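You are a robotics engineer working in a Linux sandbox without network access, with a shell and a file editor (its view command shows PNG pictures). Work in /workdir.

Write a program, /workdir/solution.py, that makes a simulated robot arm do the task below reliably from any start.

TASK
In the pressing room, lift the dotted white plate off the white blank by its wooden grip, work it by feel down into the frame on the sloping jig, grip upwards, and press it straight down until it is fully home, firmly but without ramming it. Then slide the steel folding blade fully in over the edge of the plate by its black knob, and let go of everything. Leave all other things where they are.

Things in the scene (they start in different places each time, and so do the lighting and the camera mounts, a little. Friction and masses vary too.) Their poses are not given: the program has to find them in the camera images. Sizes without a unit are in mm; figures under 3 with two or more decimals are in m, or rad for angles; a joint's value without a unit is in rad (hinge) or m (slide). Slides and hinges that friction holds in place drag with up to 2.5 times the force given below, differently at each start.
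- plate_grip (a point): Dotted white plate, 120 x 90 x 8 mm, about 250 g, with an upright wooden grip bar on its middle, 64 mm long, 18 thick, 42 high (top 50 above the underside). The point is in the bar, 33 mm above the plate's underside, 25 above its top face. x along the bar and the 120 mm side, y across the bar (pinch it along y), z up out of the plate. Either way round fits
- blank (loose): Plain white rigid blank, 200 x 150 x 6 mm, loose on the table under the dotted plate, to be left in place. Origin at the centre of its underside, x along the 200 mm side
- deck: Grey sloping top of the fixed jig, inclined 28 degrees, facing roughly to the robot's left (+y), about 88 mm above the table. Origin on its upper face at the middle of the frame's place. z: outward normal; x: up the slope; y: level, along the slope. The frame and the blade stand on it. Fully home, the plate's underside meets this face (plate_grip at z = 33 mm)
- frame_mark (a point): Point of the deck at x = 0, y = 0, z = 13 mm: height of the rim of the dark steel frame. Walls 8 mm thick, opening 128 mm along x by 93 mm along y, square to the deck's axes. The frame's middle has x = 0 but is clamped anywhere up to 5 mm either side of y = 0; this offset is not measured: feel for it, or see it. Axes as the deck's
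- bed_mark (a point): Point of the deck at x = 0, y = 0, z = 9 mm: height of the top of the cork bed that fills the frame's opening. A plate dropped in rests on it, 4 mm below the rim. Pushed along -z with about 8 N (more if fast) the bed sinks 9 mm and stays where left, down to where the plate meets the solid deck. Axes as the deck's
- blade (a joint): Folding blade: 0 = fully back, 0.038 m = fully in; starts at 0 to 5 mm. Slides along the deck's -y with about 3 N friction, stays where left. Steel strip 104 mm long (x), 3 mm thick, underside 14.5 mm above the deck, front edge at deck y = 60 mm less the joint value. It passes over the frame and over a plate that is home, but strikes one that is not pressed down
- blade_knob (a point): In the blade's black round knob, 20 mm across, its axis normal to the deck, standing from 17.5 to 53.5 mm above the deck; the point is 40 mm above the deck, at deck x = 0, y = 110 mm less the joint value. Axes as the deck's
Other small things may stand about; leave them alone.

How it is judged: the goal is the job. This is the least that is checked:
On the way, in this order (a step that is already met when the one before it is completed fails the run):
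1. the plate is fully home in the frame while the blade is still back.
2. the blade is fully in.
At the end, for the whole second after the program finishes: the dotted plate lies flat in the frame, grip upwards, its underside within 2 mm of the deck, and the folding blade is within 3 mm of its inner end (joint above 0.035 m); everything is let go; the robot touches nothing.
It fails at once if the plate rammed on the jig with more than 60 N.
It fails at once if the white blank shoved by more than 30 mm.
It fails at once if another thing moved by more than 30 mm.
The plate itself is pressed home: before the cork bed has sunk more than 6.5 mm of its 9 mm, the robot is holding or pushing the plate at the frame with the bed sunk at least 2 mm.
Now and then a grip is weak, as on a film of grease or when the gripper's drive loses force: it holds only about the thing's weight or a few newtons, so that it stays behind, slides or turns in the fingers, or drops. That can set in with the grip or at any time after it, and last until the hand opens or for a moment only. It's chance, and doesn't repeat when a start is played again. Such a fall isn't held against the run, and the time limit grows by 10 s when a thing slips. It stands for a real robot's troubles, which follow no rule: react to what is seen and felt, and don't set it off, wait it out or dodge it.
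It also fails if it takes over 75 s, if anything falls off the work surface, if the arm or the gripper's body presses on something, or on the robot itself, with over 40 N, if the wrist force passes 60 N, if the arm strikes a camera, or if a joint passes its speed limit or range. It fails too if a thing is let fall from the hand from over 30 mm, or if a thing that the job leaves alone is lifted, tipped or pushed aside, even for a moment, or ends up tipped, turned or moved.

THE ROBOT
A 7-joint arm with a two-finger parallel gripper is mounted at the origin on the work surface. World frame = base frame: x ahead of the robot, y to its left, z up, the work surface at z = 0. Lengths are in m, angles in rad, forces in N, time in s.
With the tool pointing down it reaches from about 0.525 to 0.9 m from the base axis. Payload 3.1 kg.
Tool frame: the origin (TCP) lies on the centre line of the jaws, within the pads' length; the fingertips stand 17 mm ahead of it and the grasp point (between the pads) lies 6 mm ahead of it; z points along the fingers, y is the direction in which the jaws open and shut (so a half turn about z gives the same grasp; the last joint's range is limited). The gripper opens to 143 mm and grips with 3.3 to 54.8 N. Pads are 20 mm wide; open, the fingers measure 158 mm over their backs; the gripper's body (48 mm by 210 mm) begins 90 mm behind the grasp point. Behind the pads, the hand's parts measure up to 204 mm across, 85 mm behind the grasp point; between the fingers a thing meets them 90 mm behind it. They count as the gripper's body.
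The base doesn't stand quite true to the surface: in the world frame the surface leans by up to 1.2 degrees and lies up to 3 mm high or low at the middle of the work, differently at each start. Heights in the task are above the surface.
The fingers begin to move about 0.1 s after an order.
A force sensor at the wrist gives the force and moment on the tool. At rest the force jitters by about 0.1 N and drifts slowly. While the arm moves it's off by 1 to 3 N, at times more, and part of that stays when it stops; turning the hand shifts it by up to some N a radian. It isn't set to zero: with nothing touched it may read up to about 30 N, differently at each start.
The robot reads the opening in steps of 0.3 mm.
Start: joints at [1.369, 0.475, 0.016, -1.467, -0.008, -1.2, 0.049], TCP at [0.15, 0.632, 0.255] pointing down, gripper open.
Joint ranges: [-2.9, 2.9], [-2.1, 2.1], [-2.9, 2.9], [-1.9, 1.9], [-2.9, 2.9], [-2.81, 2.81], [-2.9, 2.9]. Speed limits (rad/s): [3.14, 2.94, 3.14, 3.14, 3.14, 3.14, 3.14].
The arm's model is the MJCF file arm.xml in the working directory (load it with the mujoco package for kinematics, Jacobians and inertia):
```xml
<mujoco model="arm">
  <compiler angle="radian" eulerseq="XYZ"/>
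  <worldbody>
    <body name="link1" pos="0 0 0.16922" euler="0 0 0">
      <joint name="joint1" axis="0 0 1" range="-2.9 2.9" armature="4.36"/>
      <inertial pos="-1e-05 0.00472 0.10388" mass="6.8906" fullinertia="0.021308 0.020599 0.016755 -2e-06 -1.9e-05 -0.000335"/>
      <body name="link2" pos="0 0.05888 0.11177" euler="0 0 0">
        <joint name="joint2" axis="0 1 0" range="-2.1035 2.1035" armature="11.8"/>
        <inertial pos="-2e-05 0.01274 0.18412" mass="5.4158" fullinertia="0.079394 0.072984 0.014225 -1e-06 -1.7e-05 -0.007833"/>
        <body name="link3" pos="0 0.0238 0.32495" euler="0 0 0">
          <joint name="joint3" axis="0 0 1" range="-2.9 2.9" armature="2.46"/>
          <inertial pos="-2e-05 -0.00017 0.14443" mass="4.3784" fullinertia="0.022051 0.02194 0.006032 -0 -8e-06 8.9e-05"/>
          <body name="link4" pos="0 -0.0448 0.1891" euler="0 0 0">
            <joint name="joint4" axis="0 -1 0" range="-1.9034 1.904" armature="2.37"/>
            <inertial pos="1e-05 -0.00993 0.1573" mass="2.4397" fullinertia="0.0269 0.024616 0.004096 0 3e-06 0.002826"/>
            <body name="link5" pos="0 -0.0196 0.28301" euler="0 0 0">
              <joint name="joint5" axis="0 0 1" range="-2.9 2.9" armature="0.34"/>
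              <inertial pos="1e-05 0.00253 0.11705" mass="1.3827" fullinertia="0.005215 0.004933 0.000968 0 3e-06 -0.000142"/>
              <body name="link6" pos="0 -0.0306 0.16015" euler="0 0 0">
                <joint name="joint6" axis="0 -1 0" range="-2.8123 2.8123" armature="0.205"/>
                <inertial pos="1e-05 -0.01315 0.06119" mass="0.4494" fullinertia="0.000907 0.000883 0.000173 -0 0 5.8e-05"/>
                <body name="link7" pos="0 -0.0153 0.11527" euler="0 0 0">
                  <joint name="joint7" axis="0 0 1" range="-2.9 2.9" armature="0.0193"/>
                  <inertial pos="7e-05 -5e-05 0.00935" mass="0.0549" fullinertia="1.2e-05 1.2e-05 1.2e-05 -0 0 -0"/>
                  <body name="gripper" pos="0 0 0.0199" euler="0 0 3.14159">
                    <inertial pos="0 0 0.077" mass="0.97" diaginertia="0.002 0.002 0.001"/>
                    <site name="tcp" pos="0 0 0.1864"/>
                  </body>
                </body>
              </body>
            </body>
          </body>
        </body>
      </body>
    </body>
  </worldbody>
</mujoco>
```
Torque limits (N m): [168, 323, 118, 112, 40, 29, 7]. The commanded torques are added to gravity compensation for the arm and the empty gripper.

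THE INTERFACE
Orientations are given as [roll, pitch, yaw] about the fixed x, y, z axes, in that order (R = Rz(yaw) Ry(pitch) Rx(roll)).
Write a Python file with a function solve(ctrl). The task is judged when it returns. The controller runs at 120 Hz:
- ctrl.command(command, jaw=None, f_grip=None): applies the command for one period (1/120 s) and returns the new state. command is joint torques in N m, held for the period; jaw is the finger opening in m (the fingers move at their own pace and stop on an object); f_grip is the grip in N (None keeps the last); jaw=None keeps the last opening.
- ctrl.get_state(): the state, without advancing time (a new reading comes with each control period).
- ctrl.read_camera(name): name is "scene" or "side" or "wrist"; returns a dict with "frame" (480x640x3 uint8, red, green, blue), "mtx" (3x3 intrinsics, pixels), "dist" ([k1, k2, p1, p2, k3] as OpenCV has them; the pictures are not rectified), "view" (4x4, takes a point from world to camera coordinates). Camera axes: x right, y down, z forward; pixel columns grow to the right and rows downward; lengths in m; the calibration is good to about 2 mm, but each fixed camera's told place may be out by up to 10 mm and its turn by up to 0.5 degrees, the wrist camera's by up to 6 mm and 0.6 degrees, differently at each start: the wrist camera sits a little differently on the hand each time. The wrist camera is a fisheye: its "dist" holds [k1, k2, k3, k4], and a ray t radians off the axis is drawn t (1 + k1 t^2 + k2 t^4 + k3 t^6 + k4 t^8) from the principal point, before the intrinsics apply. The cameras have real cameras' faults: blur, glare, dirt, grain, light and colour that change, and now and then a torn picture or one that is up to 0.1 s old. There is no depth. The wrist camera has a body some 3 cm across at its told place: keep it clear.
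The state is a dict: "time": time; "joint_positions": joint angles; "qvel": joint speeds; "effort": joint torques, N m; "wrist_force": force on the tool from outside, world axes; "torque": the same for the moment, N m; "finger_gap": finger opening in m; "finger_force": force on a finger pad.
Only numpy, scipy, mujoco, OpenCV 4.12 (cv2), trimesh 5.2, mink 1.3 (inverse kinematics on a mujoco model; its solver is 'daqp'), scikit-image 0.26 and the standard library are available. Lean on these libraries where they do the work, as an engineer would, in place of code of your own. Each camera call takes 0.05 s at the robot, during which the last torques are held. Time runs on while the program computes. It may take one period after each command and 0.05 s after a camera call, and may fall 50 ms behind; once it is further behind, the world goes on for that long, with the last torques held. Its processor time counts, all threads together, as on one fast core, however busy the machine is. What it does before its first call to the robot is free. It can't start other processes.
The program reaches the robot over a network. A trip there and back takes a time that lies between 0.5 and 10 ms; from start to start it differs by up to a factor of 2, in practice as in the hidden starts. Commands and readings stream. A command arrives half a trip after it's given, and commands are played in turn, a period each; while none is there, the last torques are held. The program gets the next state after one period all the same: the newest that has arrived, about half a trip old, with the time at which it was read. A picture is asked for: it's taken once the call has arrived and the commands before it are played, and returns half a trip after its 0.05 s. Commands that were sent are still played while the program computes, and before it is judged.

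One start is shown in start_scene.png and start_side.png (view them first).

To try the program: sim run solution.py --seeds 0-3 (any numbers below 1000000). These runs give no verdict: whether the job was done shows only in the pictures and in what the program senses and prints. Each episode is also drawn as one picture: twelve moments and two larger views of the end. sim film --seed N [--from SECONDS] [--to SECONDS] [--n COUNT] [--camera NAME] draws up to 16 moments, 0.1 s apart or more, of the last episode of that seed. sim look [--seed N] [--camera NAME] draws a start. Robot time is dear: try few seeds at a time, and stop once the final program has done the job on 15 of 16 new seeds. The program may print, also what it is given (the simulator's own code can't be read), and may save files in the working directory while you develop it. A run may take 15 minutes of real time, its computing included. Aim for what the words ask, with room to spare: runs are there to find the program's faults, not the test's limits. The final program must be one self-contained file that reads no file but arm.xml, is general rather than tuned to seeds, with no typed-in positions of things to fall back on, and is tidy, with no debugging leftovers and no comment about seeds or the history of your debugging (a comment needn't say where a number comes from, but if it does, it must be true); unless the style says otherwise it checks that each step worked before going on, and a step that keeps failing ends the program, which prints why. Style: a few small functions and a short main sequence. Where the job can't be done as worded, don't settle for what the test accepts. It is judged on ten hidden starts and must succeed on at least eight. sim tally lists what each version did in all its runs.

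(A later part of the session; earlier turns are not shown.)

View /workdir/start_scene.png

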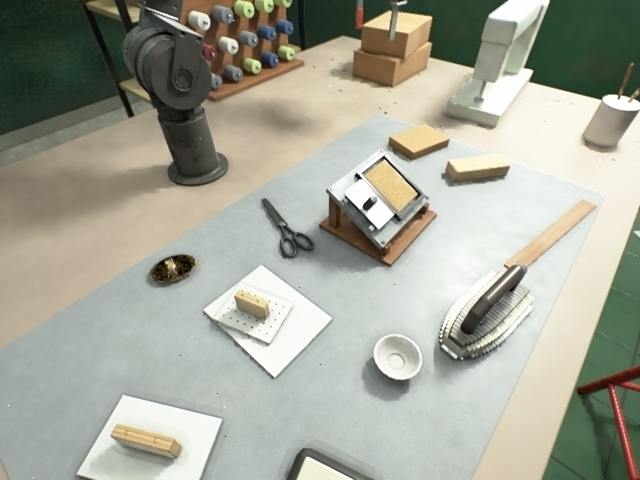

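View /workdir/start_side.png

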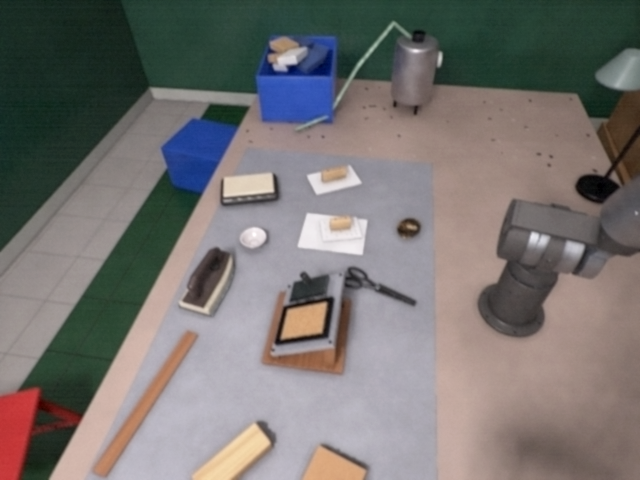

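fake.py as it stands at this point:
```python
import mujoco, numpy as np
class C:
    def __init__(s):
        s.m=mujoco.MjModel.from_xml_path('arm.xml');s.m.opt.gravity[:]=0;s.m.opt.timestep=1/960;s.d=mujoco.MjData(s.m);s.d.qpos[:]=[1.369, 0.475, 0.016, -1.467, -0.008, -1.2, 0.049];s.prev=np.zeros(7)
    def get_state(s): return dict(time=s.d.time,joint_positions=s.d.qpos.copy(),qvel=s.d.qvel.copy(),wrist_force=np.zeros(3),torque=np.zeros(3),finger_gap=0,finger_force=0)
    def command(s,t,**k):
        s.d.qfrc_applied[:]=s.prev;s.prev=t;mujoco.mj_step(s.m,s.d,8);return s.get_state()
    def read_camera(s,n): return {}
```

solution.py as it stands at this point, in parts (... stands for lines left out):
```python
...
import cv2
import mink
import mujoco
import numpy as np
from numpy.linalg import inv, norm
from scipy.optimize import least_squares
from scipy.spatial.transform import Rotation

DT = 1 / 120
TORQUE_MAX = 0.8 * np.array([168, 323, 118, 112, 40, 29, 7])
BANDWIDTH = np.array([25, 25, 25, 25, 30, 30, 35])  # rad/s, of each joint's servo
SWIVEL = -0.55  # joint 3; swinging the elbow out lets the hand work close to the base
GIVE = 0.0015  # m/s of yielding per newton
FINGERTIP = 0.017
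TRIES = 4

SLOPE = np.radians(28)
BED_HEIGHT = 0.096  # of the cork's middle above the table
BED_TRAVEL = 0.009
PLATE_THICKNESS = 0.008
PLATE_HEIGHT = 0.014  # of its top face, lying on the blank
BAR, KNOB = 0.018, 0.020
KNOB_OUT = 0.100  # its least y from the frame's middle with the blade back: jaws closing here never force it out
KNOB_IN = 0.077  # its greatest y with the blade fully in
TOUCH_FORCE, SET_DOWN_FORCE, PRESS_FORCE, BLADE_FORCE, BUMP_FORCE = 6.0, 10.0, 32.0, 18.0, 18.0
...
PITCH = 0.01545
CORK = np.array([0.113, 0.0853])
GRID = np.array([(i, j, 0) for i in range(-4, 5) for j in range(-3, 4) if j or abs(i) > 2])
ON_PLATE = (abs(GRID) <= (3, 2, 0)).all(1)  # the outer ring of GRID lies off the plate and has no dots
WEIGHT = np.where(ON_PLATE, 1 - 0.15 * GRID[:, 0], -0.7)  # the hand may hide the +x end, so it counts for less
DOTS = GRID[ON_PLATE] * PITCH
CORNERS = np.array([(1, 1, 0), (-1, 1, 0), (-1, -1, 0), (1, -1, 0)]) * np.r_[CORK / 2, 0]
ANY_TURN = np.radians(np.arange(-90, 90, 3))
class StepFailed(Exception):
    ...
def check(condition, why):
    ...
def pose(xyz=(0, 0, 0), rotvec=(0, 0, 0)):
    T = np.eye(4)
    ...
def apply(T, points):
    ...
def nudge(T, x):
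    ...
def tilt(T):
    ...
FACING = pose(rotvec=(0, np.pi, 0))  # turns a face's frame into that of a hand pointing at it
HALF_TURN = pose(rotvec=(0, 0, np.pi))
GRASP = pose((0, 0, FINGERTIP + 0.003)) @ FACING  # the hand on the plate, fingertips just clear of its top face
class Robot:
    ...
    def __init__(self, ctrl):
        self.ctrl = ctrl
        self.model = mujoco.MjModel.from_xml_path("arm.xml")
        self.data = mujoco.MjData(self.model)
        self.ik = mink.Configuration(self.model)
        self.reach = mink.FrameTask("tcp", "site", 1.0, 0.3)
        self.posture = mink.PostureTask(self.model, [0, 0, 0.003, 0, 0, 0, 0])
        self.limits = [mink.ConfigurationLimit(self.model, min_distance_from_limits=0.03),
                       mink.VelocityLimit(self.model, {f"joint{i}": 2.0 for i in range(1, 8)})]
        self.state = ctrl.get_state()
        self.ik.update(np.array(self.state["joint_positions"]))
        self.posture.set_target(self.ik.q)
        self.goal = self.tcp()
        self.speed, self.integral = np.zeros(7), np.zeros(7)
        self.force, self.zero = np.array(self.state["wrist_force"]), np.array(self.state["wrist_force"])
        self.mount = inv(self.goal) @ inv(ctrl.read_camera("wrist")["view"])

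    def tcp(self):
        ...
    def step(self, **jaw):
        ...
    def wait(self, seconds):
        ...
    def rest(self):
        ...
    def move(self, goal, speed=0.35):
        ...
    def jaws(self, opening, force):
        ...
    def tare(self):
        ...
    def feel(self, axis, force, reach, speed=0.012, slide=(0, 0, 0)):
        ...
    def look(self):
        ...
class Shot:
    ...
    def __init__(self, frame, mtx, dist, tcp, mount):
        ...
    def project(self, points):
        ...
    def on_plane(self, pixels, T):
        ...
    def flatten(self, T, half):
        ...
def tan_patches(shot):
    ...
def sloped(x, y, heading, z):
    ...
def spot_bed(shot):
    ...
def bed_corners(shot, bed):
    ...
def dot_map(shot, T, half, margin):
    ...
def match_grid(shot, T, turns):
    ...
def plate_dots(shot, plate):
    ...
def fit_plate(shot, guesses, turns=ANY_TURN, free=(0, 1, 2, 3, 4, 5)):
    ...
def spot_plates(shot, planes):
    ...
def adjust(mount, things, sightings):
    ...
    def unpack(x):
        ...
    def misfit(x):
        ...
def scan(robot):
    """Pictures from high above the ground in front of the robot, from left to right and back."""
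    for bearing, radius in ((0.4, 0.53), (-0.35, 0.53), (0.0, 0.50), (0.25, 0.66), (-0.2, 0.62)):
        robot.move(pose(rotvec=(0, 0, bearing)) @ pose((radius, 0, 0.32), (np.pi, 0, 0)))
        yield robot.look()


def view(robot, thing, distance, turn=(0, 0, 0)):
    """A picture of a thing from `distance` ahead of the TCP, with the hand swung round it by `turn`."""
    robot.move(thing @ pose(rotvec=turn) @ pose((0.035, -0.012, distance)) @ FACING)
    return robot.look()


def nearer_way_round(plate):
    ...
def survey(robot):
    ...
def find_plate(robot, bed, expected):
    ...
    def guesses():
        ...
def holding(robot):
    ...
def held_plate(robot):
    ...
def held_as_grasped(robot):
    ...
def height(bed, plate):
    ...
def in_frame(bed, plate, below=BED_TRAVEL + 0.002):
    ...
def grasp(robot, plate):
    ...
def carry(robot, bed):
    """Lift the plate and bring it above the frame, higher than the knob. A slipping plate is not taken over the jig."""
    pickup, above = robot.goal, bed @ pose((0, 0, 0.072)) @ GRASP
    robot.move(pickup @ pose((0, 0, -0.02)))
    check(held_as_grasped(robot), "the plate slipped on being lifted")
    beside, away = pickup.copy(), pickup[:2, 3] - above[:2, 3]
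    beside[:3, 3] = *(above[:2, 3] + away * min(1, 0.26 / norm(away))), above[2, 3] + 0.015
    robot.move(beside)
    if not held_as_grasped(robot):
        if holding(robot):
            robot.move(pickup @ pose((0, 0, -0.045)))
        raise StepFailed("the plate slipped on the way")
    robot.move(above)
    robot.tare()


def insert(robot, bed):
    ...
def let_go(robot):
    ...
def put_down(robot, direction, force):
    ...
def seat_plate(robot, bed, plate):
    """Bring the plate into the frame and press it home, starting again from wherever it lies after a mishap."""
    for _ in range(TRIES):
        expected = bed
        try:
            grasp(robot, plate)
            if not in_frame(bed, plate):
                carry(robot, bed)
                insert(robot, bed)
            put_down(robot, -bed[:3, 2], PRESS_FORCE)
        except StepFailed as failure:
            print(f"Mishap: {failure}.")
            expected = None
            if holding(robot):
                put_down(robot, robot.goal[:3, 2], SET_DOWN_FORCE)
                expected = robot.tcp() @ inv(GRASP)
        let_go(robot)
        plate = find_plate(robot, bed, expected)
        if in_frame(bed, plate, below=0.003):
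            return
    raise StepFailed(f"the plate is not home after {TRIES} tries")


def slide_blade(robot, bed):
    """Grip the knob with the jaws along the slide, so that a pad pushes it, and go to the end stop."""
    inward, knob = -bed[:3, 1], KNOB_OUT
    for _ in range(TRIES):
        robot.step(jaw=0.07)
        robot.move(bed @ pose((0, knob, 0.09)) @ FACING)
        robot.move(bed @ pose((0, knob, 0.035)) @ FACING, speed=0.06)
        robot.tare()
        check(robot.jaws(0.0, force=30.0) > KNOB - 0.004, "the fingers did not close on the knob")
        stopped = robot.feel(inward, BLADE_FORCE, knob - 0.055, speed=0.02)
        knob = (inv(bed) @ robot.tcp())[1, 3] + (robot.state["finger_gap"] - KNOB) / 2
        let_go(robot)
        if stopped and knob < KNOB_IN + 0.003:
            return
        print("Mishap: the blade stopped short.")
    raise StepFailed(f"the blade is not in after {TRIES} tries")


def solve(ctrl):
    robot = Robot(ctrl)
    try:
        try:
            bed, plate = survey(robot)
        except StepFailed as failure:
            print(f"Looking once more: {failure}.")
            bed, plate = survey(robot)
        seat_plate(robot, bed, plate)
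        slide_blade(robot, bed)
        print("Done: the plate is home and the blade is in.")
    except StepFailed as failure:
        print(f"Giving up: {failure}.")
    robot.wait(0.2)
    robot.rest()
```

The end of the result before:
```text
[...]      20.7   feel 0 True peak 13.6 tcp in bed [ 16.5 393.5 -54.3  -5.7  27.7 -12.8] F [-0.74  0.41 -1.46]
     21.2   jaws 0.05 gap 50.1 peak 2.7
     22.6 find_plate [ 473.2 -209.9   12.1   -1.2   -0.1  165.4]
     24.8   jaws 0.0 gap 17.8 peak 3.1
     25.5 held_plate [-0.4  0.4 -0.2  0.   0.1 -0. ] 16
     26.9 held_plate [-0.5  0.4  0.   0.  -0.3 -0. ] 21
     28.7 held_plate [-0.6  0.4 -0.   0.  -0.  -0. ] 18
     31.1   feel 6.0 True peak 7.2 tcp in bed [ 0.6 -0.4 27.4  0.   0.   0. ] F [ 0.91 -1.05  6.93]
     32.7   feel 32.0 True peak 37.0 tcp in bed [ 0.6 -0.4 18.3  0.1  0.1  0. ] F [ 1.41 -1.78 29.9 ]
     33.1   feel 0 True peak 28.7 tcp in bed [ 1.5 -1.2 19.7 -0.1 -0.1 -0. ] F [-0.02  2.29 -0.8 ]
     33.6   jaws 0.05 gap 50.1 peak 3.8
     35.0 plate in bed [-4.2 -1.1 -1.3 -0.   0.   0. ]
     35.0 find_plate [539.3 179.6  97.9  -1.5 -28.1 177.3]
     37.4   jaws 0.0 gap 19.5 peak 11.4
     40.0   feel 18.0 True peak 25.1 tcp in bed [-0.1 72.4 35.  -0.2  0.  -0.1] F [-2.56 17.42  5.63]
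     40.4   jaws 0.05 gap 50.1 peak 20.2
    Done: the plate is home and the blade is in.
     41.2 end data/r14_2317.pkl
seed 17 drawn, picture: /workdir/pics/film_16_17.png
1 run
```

```bash
cd /workdir; python - <<'E'
import pickle,numpy as np,glob
np.set_printoptions(precision=2,suppress=True,linewidth=170)
for fn in ['data/r14_2317.pkl','data/r13_2483.pkl','data/r9_28554.pkl']:
    L=pickle.load(open(fn,'rb'))['log']
    v=np.diff(L[:,1:8],axis=0)*120
    print(fn,abs(v).max(0),L[abs(v).argmax(0),0],L[:,1:8].min(0),L[:,1:8].max(0))
    if '2317' in fn:
        i=abs(v).max(1).argmax()
        for k in range(i-20,i+30,3): print(L[k,0].round(2),L[k,1:8],v[k],L[k,26:29])
E
```

```text
data/r14_2317.pkl [1.39 0.83 2.   1.06 1.95 1.16 1.9 ] [16.52 16.59 16.53 27.57 16.59 16.34 11.71] [ 0.01  0.27 -0.78 -1.87 -0.01 -1.77 -1.21] [ 1.37  0.92  0.02 -1.12  0.58 -0.72  0.4 ]
16.37 [ 0.05  0.63 -0.55 -1.76  0.34 -1.02 -0.38] [ 0.13 -0.59  0.   -0.87  0.13  1.15 -0.16] [ 0.46 -0.2   0.12]
16.39 [ 0.06  0.61 -0.55 -1.78  0.34 -0.99 -0.38] [ 0.12 -0.57  0.   -0.84  0.14  1.13 -0.17] [ 0.46 -0.2   0.12]
16.42 [ 0.06  0.6  -0.55 -1.8   0.34 -0.96 -0.38] [ 0.11 -0.54  0.   -0.8   0.14  1.08 -0.17] [ 0.46 -0.19  0.12]
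16.44 [ 0.06  0.58 -0.55 -1.82  0.35 -0.93 -0.39] [ 0.1  -0.5   0.   -0.75  0.15  1.01 -0.18] [ 0.45 -0.19  0.12]
16.47 [ 0.06  0.57 -0.55 -1.84  0.35 -0.91 -0.39] [ 0.09 -0.46  0.   -0.69  0.15  0.93 -0.17] [ 0.45 -0.19  0.12]
16.49 [ 0.07  0.56 -0.55 -1.86  0.35 -0.89 -0.4 ] [ 0.08 -0.41  0.   -0.61  0.14  0.84 -0.17] [ 0.45 -0.19  0.12]
16.52 [ 0.07  0.55 -0.55 -1.87  0.36 -0.87 -0.4 ] [ 1.39  0.54 -2.   -0.09  1.77  0.25 -1.54] [ 0.45 -0.19  0.11]
16.54 [ 0.1   0.57 -0.6  -1.87  0.4  -0.86 -0.44] [ 1.34  0.67 -2.   -0.    1.85  0.05 -1.59] [ 0.45 -0.19  0.11]
16.57 [ 0.14  0.58 -0.65 -1.87  0.45 -0.86 -0.48] [ 1.31  0.75 -2.   -0.    1.9  -0.05 -1.62] [ 0.45 -0.19  0.11]
16.59 [ 0.17  0.6  -0.7  -1.87  0.5  -0.86 -0.52] [ 1.28  0.83 -2.   -0.    1.95 -0.16 -1.65] [ 0.45 -0.19  0.11]
16.62 [ 0.19  0.62 -0.74 -1.87  0.54 -0.87 -0.56] [ 0.64  0.46 -1.04  0.    1.06 -0.11 -0.9 ] [ 0.44 -0.19  0.11]
16.64 [ 0.21  0.63 -0.76 -1.87  0.56 -0.87 -0.58] [ 0.39  0.3  -0.66  0.    0.68 -0.09 -0.58] [ 0.44 -0.19  0.11]
16.67 [ 0.21  0.64 -0.78 -1.87  0.57 -0.87 -0.59] [ 0.2   0.16 -0.33  0.    0.35 -0.05 -0.29] [ 0.44 -0.19  0.11]
16.69 [ 0.22  0.64 -0.78 -1.87  0.58 -0.87 -0.59] [ 0.06  0.05 -0.1   0.    0.11 -0.02 -0.09] [ 0.44 -0.19  0.11]
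16.72 [ 0.22  0.64 -0.78 -1.87  0.58 -0.87 -0.59] [ 0.  0. -0.  0.  0. -0. -0.] [ 0.44 -0.19  0.11]
16.74 [ 0.22  0.64 -0.78 -1.87  0.58 -0.87 -0.59] [ 0.  0. -0.  0.  0. -0. -0.] [ 0.44 -0.19  0.11]
16.77 [ 0.22  0.64 -0.78 -1.87  0.58 -0.87 -0.59] [-0. -0.  0.  0. -0.  0.  0.] [ 0.44 -0.19  0.11]
data/r13_2483.pkl [1.1  0.73 0.66 0.92 0.48 1.15 1.69] [ 3.02  5.03  0.86 16.43 10.41 16.43 13.4 ] [ 0.06  0.27 -0.55 -1.77 -0.01 -1.73 -1.21] [ 1.37  0.89  0.02 -1.17  0.62 -0.81  0.53]
data/r9_28554.pkl [1.1  0.67 0.66 0.77 0.55 1.06 1.63] [ 2.98  4.77  0.86 21.38 16.18 16.12 10.35] [-0.13  0.27 -0.55 -1.72 -0.01 -1.68 -0.65] [ 1.37  0.94  0.02 -1.16  0.64 -0.82  1.3 ]
```

```bash
cd /workdir; cat > t5.py <<'E'
import sys,solution as S
from solution import *
from fake import C
np.set_printoptions(precision=2,suppress=True,linewidth=170)
C.read_camera=lambda s,n: dict(view=np.eye(4))
Robot.look=lambda s: s.wait(.1)
cam=np.array([.826,-.418,.559])
for sw in (-.55,-.8,-1.0):
  S.SWIVEL=sw;rng=np.random.default_rng(0);V=[];Q=[];D=[]
  for k in range(10):
    sg=(-1)**k
    r=Robot(C());st=r.step;v=[];q=[];d=[]
    def step(**k):
        st(**k);v.append(abs(r.state['qvel']));q.append(r.ik.q);P=r.data.xpos[4:]
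        d.append(min(norm(a+(b-a)*t-cam) for a,b in zip(P,P[1:]) for t in (0,.5,1)))
    r.step=step
    bed=sloped((.48,.57)[k//2%2],sg*rng.uniform(.17,.21),np.pi+(-.3,.3)[k//4%2],.096)
    pl=nearer_way_round(pose(((.46,.58)[k//2%2],-sg*rng.uniform(.17,.21),.014),(0,0,rng.uniform(-.7,.7))))
    for i,_ in zip(range(2+3*(k==0)),scan(r)):pass
    for t in ((0.15, 0, 0.35), (-0.15, 0, -0.35), (0, 0.2, 0), (0, 0, 0)): view(r,bed,.12,t)
    r.move(pl @ pose((0.035, 0, 0.20)) @ FACING)
    for t in ((0, 0, 0.6), (0, 0, -0.6), (0, -0.35, 0), (0, 0, 0)): view(r,pl,.1,t)
    S.held_as_grasped=S.holding=lambda r:True
    grasp(r,pl);carry(r,bed);r.move(bed@GRASP);view(r,bed,.1);r.move(bed@pose((0,.1,.09))@FACING);r.move(bed@pose((0,.1,.035))@FACING)
    V.append(np.max(v,0));Q+=[np.min(q,0),np.max(q,0)];D.append(min(d))
  print(sw,np.max(V,0),np.max(V,1),np.min(Q,0),np.max(Q,0),np.array(D))
E
python t5.py
```

```text
-0.55 [2.07 2.78 3.15 1.06 2.63 1.76 2.74] [3.09 3.13 1.68 1.61 2.78 3.15 1.66 1.67 2.57 3.04] [-0.21  0.27 -1.3  -1.87 -0.03 -1.8  -2.14] [ 1.37  1.03  0.02 -0.95  1.09 -0.75  1.4 ] [0.35 0.23 0.31 0.15 0.41 0.27 0.27 0.24 0.41 0.22]
-0.8 [1.47 2.49 2.97 1.06 2.83 1.75 2.62] [2.97 2.75 1.68 1.62 2.62 2.27 1.67 1.68 2.54 2.83] [-0.15  0.32 -1.3  -1.87 -0.01 -1.86 -2.22] [ 1.37  1.14  0.02 -0.91  1.1  -0.81  1.24] [0.35 0.23 0.31 0.15 0.41 0.27 0.27 0.24 0.41 0.22]
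-1.0 [1.5  2.57 2.32 1.05 2.65 1.72 2.59] [2.28 1.7  1.68 1.64 2.65 1.67 1.68 1.68 2.01 1.98] [-0.12  0.35 -1.31 -1.87 -0.01 -1.92 -2.38] [ 1.38  1.23  0.02 -0.88  1.1  -0.95  1.12] [0.35 0.23 0.31 0.15 0.4  0.27 0.27 0.24 0.4  0.22]
```

```bash
cd /workdir; python - <<'E'
s=open('solution.py').read()
def rep(a,b):
    global s
    assert s.count(a)==1,a
    s=s.replace(a,b)
rep("mink.ConfigurationLimit(self.model, min_distance_from_limits=0.03)","mink.ConfigurationLimit(self.model, gain=0.06, min_distance_from_limits=0.02)")
rep('{f"joint{i}": 2.0 for i in range(1, 8)}','{f"joint{i + 1}": v for i, v in enumerate(SPEED_MAX)}')
rep("BANDWIDTH =","SPEED_MAX = (1.5, 1.2, 1.1, 1.5, 1.5, 1.8, 2.0)\nBANDWIDTH =")
rep("pose((0.035, -0.012, distance))","pose((0.02, -0.012, distance))");rep("pose((0.035, 0, 0.20))","pose((0, 0, 0.20))")
rep("SWIVEL = -0.55","SWIVEL = -0.8")
open('solution.py','w').write(s)
E
sed -i 's/for sw in (-.55,-.8,-1.0)/for sw in (-.8,)/; s/0.035, 0, 0.20/0,0,.2/' t5.py; python t5.py
```

```text
-0.8 [1.36 1.05 1.26 1.06 1.74 1.26 1.99] [1.81 1.65 1.65 1.6  1.74 1.62 1.63 1.64 1.99 1.63] [-0.15  0.32 -1.01 -1.88 -0.01 -1.87 -2.19] [ 1.37  1.14  0.02 -0.91  0.87 -0.8   1.22] [0.34 0.23 0.31 0.15 0.41 0.27 0.26 0.24 0.41 0.22]
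```

```bash
cd /workdir; cat > t6.py <<'E'
from solution import *
from fake import C
import pickle
np.set_printoptions(precision=3,suppress=True,linewidth=170)
for f in ('c1','c2'): print(inv(pickle.load(open(f'data/{f}.pkl','rb'))['pics'][0]['view'])[:3,3])
C.read_camera=lambda s,n: dict(view=np.eye(4))
Robot.look=lambda s: s.wait(.1)
cam=np.array([.826,-.418,.559])
r=Robot(C());bed=sloped(.56,-.21,np.pi-.26,.096)
def p(n): print(n,norm(r.data.xpos[4:]-cam,axis=1),r.data.xpos[6])
for _ in scan(r):p('scan')
for t in ((0.15, 0, 0.35), (-0.15, 0, -0.35), (0, 0.2, 0), (0, 0, 0),(0.15,0.2,.35),(-.15,.2,-.35),(0,.35,0)): view(r,bed,.12,t);p(t)
r.move(bed@pose((0,.1,.09))@FACING);p('knob')
r.move(bed@pose((0,.072,.095))@FACING);p('end')
E
python t6.py
```

View /workdir/pics/film_13_16.png

```text
[ 0.845 -0.428  0.554]
[ 0.851 -0.42   0.558]
scan [1.002 0.821 0.729 0.71  0.712] [0.486 0.221 0.642]
scan [0.859 0.576 0.414 0.406 0.408] [ 0.506 -0.169  0.642]
scan [0.944 0.691 0.547 0.531 0.533] [0.503 0.015 0.642]
scan [0.917 0.727 0.631 0.612 0.613] [0.64  0.179 0.642]
scan [0.814 0.541 0.383 0.368 0.37 ] [ 0.615 -0.11   0.642]
(0.15, 0, 0.35) [0.662 0.402 0.262 0.31  0.324] [ 0.753 -0.175  0.492]
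(-0.15, 0, -0.35) [0.595 0.319 0.17  0.264 0.282] [ 0.734 -0.29   0.495]
(0, 0.2, 0) [0.688 0.412 0.257 0.313 0.326] [ 0.675 -0.213  0.523]
(0, 0, 0) [0.621 0.353 0.208 0.281 0.297] [ 0.755 -0.235  0.493]
(0.15, 0.2, 0.35) [0.72  0.448 0.295 0.335 0.346] [ 0.671 -0.17   0.522]
(-0.15, 0.2, -0.35) [0.669 0.389 0.235 0.302 0.316] [ 0.661 -0.255  0.525]
(0, 0.35, 0) [0.74  0.462 0.308 0.348 0.358] [ 0.612 -0.197  0.535]
knob [0.556 0.287 0.158 0.267 0.286] [ 0.73  -0.345  0.456]
end [0.57  0.299 0.164 0.267 0.286] [ 0.74  -0.319  0.46 ]
```

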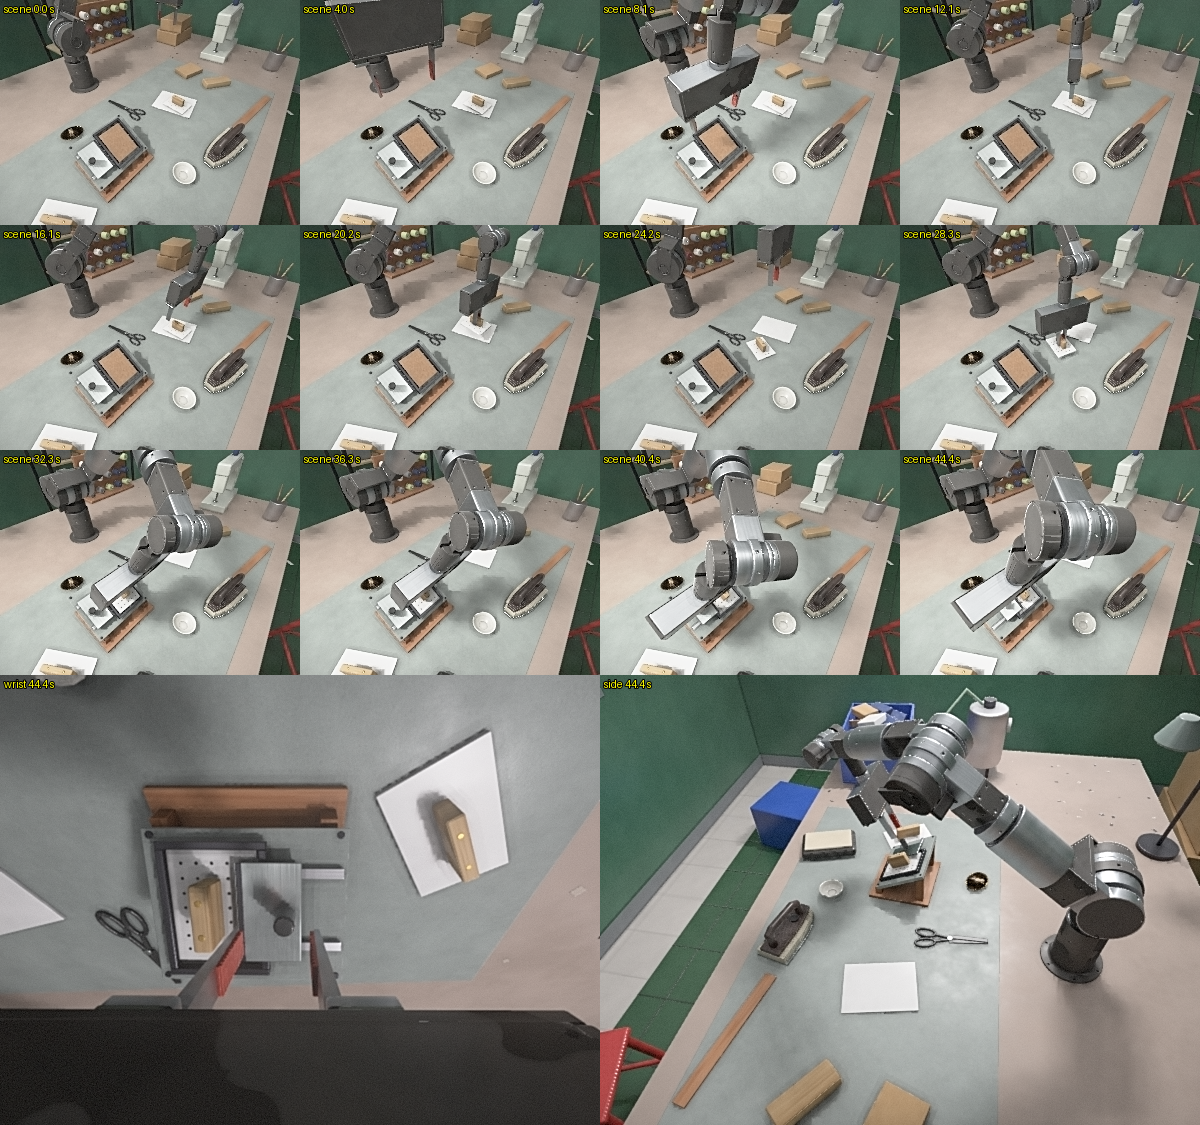

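```bash
cd /workdir; python - <<'E'
s=open('solution.py').read()
def rep(a,b):
    global s
    assert s.count(a)==1,a
    s=s.replace(a,b)
rep("((0.15, 0, 0.35), (-0.15, 0, -0.35), (0, 0.2, 0), (0, 0, 0))","((0.15, 0, 0.35), (-0.15, 0.15, -0.35), (0, 0.25, 0), (0, 0, 0))")
rep('''    inward, knob = -bed[:3, 1], KNOB_OUT
''','''    inward, knob = -bed[:3, 1], KNOB_OUT
    hand = pose(rotvec=(0, 0.2, 0)) @ FACING  # leaning towards upright keeps the wrist clear of the scene camera
''')
rep("pose((0, knob, 0.09)) @ FACING","pose((0, knob, 0.09)) @ hand");rep("pose((0, knob, 0.035)) @ FACING","pose((0, knob, 0.036)) @ hand")
rep('''    robot.move(above)
    robot.tare()
''','''    robot.move(above)
    check(holding(robot), "the plate has left the fingers")
    robot.move(above @ pose((0, 0, 0.035)))
    robot.tare()
''')
rep('''    """Pictures from high above the ground in front of the robot, from left to right and back."""
''','''    """Pictures from high above, at stations spread over the arm's reach in front of it."""
    robot.move(pose((0, 0, max(0, 0.22 - robot.goal[2, 3]))) @ robot.goal)
''')
rep('''        if in_frame(bed, plate, below=0.003):
''','''        if in_frame(bed, plate, below=0.003):
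            print(f"The plate is home: its underside is seen at {height(bed, plate) * 1e3:+.1f} mm from the deck.")
''')
rep('''KNOB_IN + 0.003:
''','''KNOB_IN + 0.003:
            print(f"The blade is in: its knob stopped {knob * 1e3:.1f} mm from the frame's middle.")
''')
rep('''        print("Done: the plate is home and the blade is in.")
''','')
open('solution.py','w').write(s)
E
awk 'length>120' solution.py; sed -n '1,175p;325,420p' solution.py; sim run solution.py --seeds 100-103
```

```text
"""Put the dotted plate into the frame on the sloping jig, press it home and slide the folding blade in.

Poses are 4x4 matrices, lengths are in metres. `plate` is the middle of the plate's top face and `bed` the middle
of the cork before it sinks; both have z pointing out of the face, and `bed` has the deck's axes.
"""
import cv2
import mink
import mujoco
import numpy as np
from numpy.linalg import inv, norm
from scipy.optimize import least_squares
from scipy.spatial.transform import Rotation

DT = 1 / 120
TORQUE_MAX = 0.8 * np.array([168, 323, 118, 112, 40, 29, 7])
SPEED_MAX = (1.5, 1.2, 1.1, 1.5, 1.5, 1.8, 2.0)
BANDWIDTH = np.array([25, 25, 25, 25, 30, 30, 35])  # rad/s, of each joint's servo
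SWIVEL = -0.8  # joint 3; swinging the elbow out lets the hand work close to the base
GIVE = 0.0015  # m/s of yielding per newton
FINGERTIP = 0.017
TRIES = 4

SLOPE = np.radians(28)
BED_HEIGHT = 0.096  # of the cork's middle above the table
BED_TRAVEL = 0.009
PLATE_THICKNESS = 0.008
PLATE_HEIGHT = 0.014  # of its top face, lying on the blank
BAR, KNOB = 0.018, 0.020
KNOB_OUT = 0.100  # its least y from the frame's middle with the blade back: jaws closing here never force it out
KNOB_IN = 0.077  # its greatest y with the blade fully in
TOUCH_FORCE, SET_DOWN_FORCE, PRESS_FORCE, BLADE_FORCE, BUMP_FORCE = 6.0, 10.0, 32.0, 18.0, 18.0

# The dot pitch and the cork's size were measured in the wrist camera's pictures.
PITCH = 0.01545
CORK = np.array([0.113, 0.0853])
GRID = np.array([(i, j, 0) for i in range(-4, 5) for j in range(-3, 4) if j or abs(i) > 2])
ON_PLATE = (abs(GRID) <= (3, 2, 0)).all(1)  # the outer ring of GRID lies off the plate and has no dots
WEIGHT = np.where(ON_PLATE, 1 - 0.15 * GRID[:, 0], -0.7)  # the hand may hide the +x end, so it counts for less
DOTS = GRID[ON_PLATE] * PITCH
CORNERS = np.array([(1, 1, 0), (-1, 1, 0), (-1, -1, 0), (1, -1, 0)]) * np.r_[CORK / 2, 0]
ANY_TURN = np.radians(np.arange(-90, 90, 3))


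class StepFailed(Exception):
    """A step's check did not pass."""


def check(condition, why):
    if not condition:
        raise StepFailed(why)


def pose(xyz=(0, 0, 0), rotvec=(0, 0, 0)):
    T = np.eye(4)
    T[:3, :3], T[:3, 3] = Rotation.from_rotvec(rotvec).as_matrix(), xyz
    return T


def apply(T, points):
    return points @ T[:3, :3].T + T[:3, 3]


def nudge(T, x):
    return T @ pose(x[:3], x[3:6])


def tilt(T):
    return np.arccos(np.clip(T[2, 2], -1, 1))


FACING = pose(rotvec=(0, np.pi, 0))  # turns a face's frame into that of a hand pointing at it
HALF_TURN = pose(rotvec=(0, 0, np.pi))
GRASP = pose((0, 0, FINGERTIP + 0.003)) @ FACING  # the hand on the plate, fingertips just clear of its top face


# ---------------------------------------------------------------- the robot

class Robot:
    """Cartesian moves and force-guided moves on top of a joint servo, and the wrist camera."""

    def __init__(self, ctrl):
        self.ctrl = ctrl
        self.model = mujoco.MjModel.from_xml_path("arm.xml")
        self.data = mujoco.MjData(self.model)
        self.ik = mink.Configuration(self.model)
        self.reach = mink.FrameTask("tcp", "site", 1.0, 0.3)
        self.posture = mink.PostureTask(self.model, [0, 0, 0.003, 0, 0, 0, 0])
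        self.limits = [mink.ConfigurationLimit(self.model, gain=0.06, min_distance_from_limits=0.02),
                       mink.VelocityLimit(self.model, {f"joint{i + 1}": v for i, v in enumerate(SPEED_MAX)})]
        self.state = ctrl.get_state()
        self.ik.update(np.array(self.state["joint_positions"]))
        self.posture.set_target(self.ik.q)
        self.goal = self.tcp()
        self.speed, self.integral = np.zeros(7), np.zeros(7)
        self.force, self.zero = np.array(self.state["wrist_force"]), np.array(self.state["wrist_force"])
        self.mount = inv(self.goal) @ inv(ctrl.read_camera("wrist")["view"])

    def tcp(self):
        self.data.qpos[:] = self.state["joint_positions"]
        mujoco.mj_kinematics(self.model, self.data)
        T = pose(self.data.site_xpos[0])
        T[:3, :3] = self.data.site_xmat[0].reshape(3, 3)
        return T

    def step(self, **jaw):
        """One control period towards self.goal."""
        self.reach.set_target(mink.SE3.from_matrix(self.goal))
        error = self.ik.q - self.state["joint_positions"]
        speed = mink.solve_ik(self.ik, [self.reach, self.posture], DT, "daqp", damping=1e-7, limits=self.limits)
        self.ik.integrate_inplace(speed, DT)
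        accel, self.speed = np.clip((speed - self.speed) / DT, -12, 12), speed
        self.data.qpos[:] = self.state["joint_positions"]
        mujoco.mj_forward(self.model, self.data)
        inertia = np.zeros((7, 7))
        mujoco.mj_fullM(self.model, self.data, inertia)
        spring = inertia @ (BANDWIDTH**2 * error)
        self.integral = np.clip(self.integral + 5 * DT * spring, -0.3 * TORQUE_MAX, 0.3 * TORQUE_MAX)
        torque = spring + self.integral + inertia @ (accel + 1.6 * BANDWIDTH * (speed - self.state["qvel"]))
        self.state = self.ctrl.command(np.clip(torque, -TORQUE_MAX, TORQUE_MAX), **jaw)
        self.force += 0.4 * (self.state["wrist_force"] - self.force)

    def wait(self, seconds):
        for _ in range(round(seconds / DT)):
            self.step()

    def rest(self):
        """Leave the arm standing on its gravity compensation, as it must while the program computes."""
        self.state = self.ctrl.command(np.zeros(7))

    def move(self, goal, speed=0.35):
        """Go smoothly along a straight line; if the hand meets something, stop and draw back from it."""
        start, posture, load = self.goal, self.posture.target_q, norm(self.force - self.zero)
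        turn = Rotation.from_matrix(start[:3, :3].T @ goal[:3, :3]).as_rotvec()
        shift = goal[:3, 3] - start[:3, 3]
        duration = max(norm(shift) / speed, 2.2 * norm(shift)**0.5, norm(turn) / 0.9, 1.3 * norm(turn)**0.5, 0.2)
        for t in np.linspace(0, 1, round(duration / DT)):
            s = t**3 * (10 - 15 * t + 6 * t**2)
            self.goal = pose(s * shift) @ start @ pose(rotvec=s * turn)
            self.posture.set_target(posture + s * (SWIVEL - posture))
            self.step()
            if norm(self.force - self.zero) > load + BUMP_FORCE:
                self.ik.update(np.array(self.state["joint_positions"]))
                self.goal = self.tcp()
                self.wait(0.05)
                self.move(pose(-0.008 * shift / max(norm(shift), 0.008)) @ self.goal)
                raise StepFailed("the hand bumped into something")

    def jaws(self, opening, force):
        """Open or close the fingers and return the gap at which they stop."""
        self.step(jaw=opening, f_grip=force)
        gaps = []
        while len(gaps) < 36 or (np.ptp(gaps[-15:]) > 0.0005 and len(gaps) < 360):
            self.step()
            gaps.append(self.state["finger_gap"])
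        return gaps[-1]

    def tare(self):
        self.wait(0.25)
        self.zero = self.force.copy()

    def feel(self, axis, force, reach, speed=0.012, slide=(0, 0, 0)):
        """Advance along `axis` until it resists steadily with `force` (True) or `reach` is used up (False).

        The hand yields to sideways forces, and can `slide` slowly sideways by a given shift meanwhile.
        """
        travel, sliding = [0.0], round(norm(slide) / 0.005 / DT)
        while abs(travel[-1]) < reach and len(travel) < 12 / DT:
            felt = self.force - self.zero
            sideways = felt - (felt @ axis) * axis
            limit = min(speed, 0.002 * len(travel))
            advance = np.clip(GIVE * (force + felt @ axis), -limit, limit) * DT
            shift = advance * axis + GIVE * DT * sideways * max(0, 1 - 4 / (norm(sideways) + 1e-9))
            self.goal = pose(shift + np.divide(slide, sliding) if len(travel) <= sliding else shift) @ self.goal
            self.step()
            travel.append(travel[-1] + advance)
                            np.zeros(len(free)), loss="soft_l1", f_scale=0.4, max_nfev=10)
        plate = nudge(plate, fit.x @ basis)
    return plate if np.sum(norm(fit.fun.reshape(-1, 2), axis=1) < 1.5) >= 10 else None


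def spot_plates(shot, planes):
    """Places in the given planes where the plate may lie, as (score, pose): dots round a grip-sized tan patch."""
    places, tried = [], []
    for outline, surround in tan_patches(shot):
        middle = outline.mean(0)
        length = max(cv2.minAreaRect(shot.on_plane(outline, pose((0, 0, 0.05)))[:, :2].astype(np.float32))[1])
        if surround > -0.05 and 0.045 < length < 0.15 and all(norm(middle - other) > 12 for other in tried):
            tried.append(middle)
            for plane in planes:
                foot = shot.on_plane(middle, plane @ pose((0, 0, 0.025)))[0]
                places.append(match_grid(shot, plane @ pose(foot), ANY_TURN))
    return places


def adjust(mount, things, sightings):
    """Fit the camera's mount and the things' poses to sightings (thing's index, shot, model points, pixels)."""
    def unpack(x):
        return [nudge(T, part) for T, part in zip([mount, *things], x.reshape(-1, 6))]

    def misfit(x):
        camera, *poses = unpack(x)
        errors = [x[:3] / 0.012, x[3:6] / 0.02]
        for index, shot, points, pixels in sightings:
            shot.mount = camera
            errors.append((shot.project(apply(poses[index], points)) - pixels).ravel())
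        return np.concatenate(errors)

    rough = least_squares(misfit, np.zeros(6 + 6 * len(things)), x_scale="jac", max_nfev=6)
    fit = least_squares(misfit, rough.x, loss="soft_l1", f_scale=0.3, x_scale="jac", max_nfev=15)
    check(np.median(abs(fit.fun)) < 0.7, "the close views disagree with one another")
    return unpack(fit.x)


# ---------------------------------------------------------------- the steps

def scan(robot):
    """Pictures from high above, at stations spread over the arm's reach in front of it."""
    robot.move(pose((0, 0, max(0, 0.22 - robot.goal[2, 3]))) @ robot.goal)
    for bearing, radius in ((0.4, 0.53), (-0.35, 0.53), (0.0, 0.50), (0.25, 0.66), (-0.2, 0.62)):
        robot.move(pose(rotvec=(0, 0, bearing)) @ pose((radius, 0, 0.32), (np.pi, 0, 0)))
        yield robot.look()


def view(robot, thing, distance, turn=(0, 0, 0)):
    """A picture of a thing from `distance` ahead of the TCP, with the hand swung round it by `turn`."""
    robot.move(thing @ pose(rotvec=turn) @ pose((0.02, -0.012, distance)) @ FACING)
    return robot.look()


def nearer_way_round(plate):
    """Of the plate's two equal poses, the one whose grasp puts the camera on the far side from the base."""
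    return plate if plate[:2, 0] @ plate[:2, 3] < 0 else plate @ HALF_TURN


def survey(robot):
    """Find the plate and the cork, then measure them and the camera's mount from several close views."""
    bed, places = None, []
    for shot in scan(robot):
        bed = spot_bed(shot) if bed is None else bed
        places += spot_plates(shot, [pose((0, 0, PLATE_HEIGHT))])
        score, plate = max(places, key=lambda place: place[0], default=(0, None))
        if bed is not None and score > 0.45:
            break
    check(bed is not None, "the frame is not to be seen")
    check(plate is not None, "the dotted plate is not to be seen")

    sightings = []
    for turn in ((0.15, 0, 0.35), (-0.15, 0.15, -0.35), (0, 0.25, 0), (0, 0, 0)):
        shot = view(robot, bed, 0.12, turn)
        if seen := bed_corners(shot, bed):
            sightings.append((0, shot, *seen))
    check(len(sightings) >= 2, "the cork's edges are unclear")

    plate, bed_views = nearer_way_round(plate), len(sightings)
    robot.move(plate @ pose((0, 0, 0.20)) @ FACING)
    for turn in ((0, 0, 0.6), (0, 0, -0.6), (0, -0.35, 0), (0, 0, 0)):
        shot = view(robot, plate, 0.10, turn)
        fitted = fit_plate(shot, [plate], turns=(-0.05, 0, 0.05))
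        if fitted is not None and (seen := plate_dots(shot, fitted)):
            sightings.append((1, shot, *seen))
    check(len(sightings) >= bed_views + 3, "the plate's dots are unclear")
    robot.mount, bed, plate = adjust(robot.mount, [bed, plate], sightings)
    return bed, plate


def find_plate(robot, bed, expected):
    """The pose of the plate once let go: where it is expected, or else anywhere on the jig or the table."""
    def guesses():
        if expected is not None:
            yield expected
        for shot in scan(robot):
seed 100: ran (37.49 s, 0.33 s of it while the program computed)
  peaks (forces smoothed over 0.04 s; joint_speed as a share of its limit): {'wrist_N': 33.93, 'joint_speed': 0.53}
  printed:
    The plate is home: its underside is seen at +0.2 mm from the deck.
    The blade is in: its knob stopped 66.6 mm from the frame's middle.
seed 101: ran (41.88 s, 0.28 s of it while the program computed)
  peaks (forces smoothed over 0.04 s; joint_speed as a share of its limit): {'wrist_N': 34.53, 'joint_speed': 0.52}
  printed:
    Mishap: the plate slipped on being lifted.
    The plate is home: its underside is seen at -1.5 mm from the deck.
    The blade is in: its knob stopped 72.7 mm from the frame's middle.
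seed 102: ran (36.63 s, 0.33 s of it while the program computed)
  peaks (forces smoothed over 0.04 s; joint_speed as a share of its limit): {'wrist_N': 34.6, 'joint_speed': 0.53}
  printed:
    The plate is home: its underside is seen at +1.5 mm from the deck.
    The blade is in: its knob stopped 74.8 mm from the frame's middle.
seed 103: ran (34.58 s, 0.23 s of it while the program computed)
  peaks (forces smoothed over 0.04 s; joint_speed as a share of its limit): {'wrist_N': 34.92, 'joint_speed': 0.52}
  printed:
    The plate is home: its underside is seen at -1.4 mm from the deck.
    The blade is in: its knob stopped 76.3 mm from the frame's middle.
seed 100 drawn, picture: /workdir/pics/film_20_100.png
seed 101 drawn, picture: /workdir/pics/film_20_101.png
seed 102 drawn, picture: /workdir/pics/film_20_102.png
seed 103 drawn, picture: /workdir/pics/film_20_103.png
4 run
```

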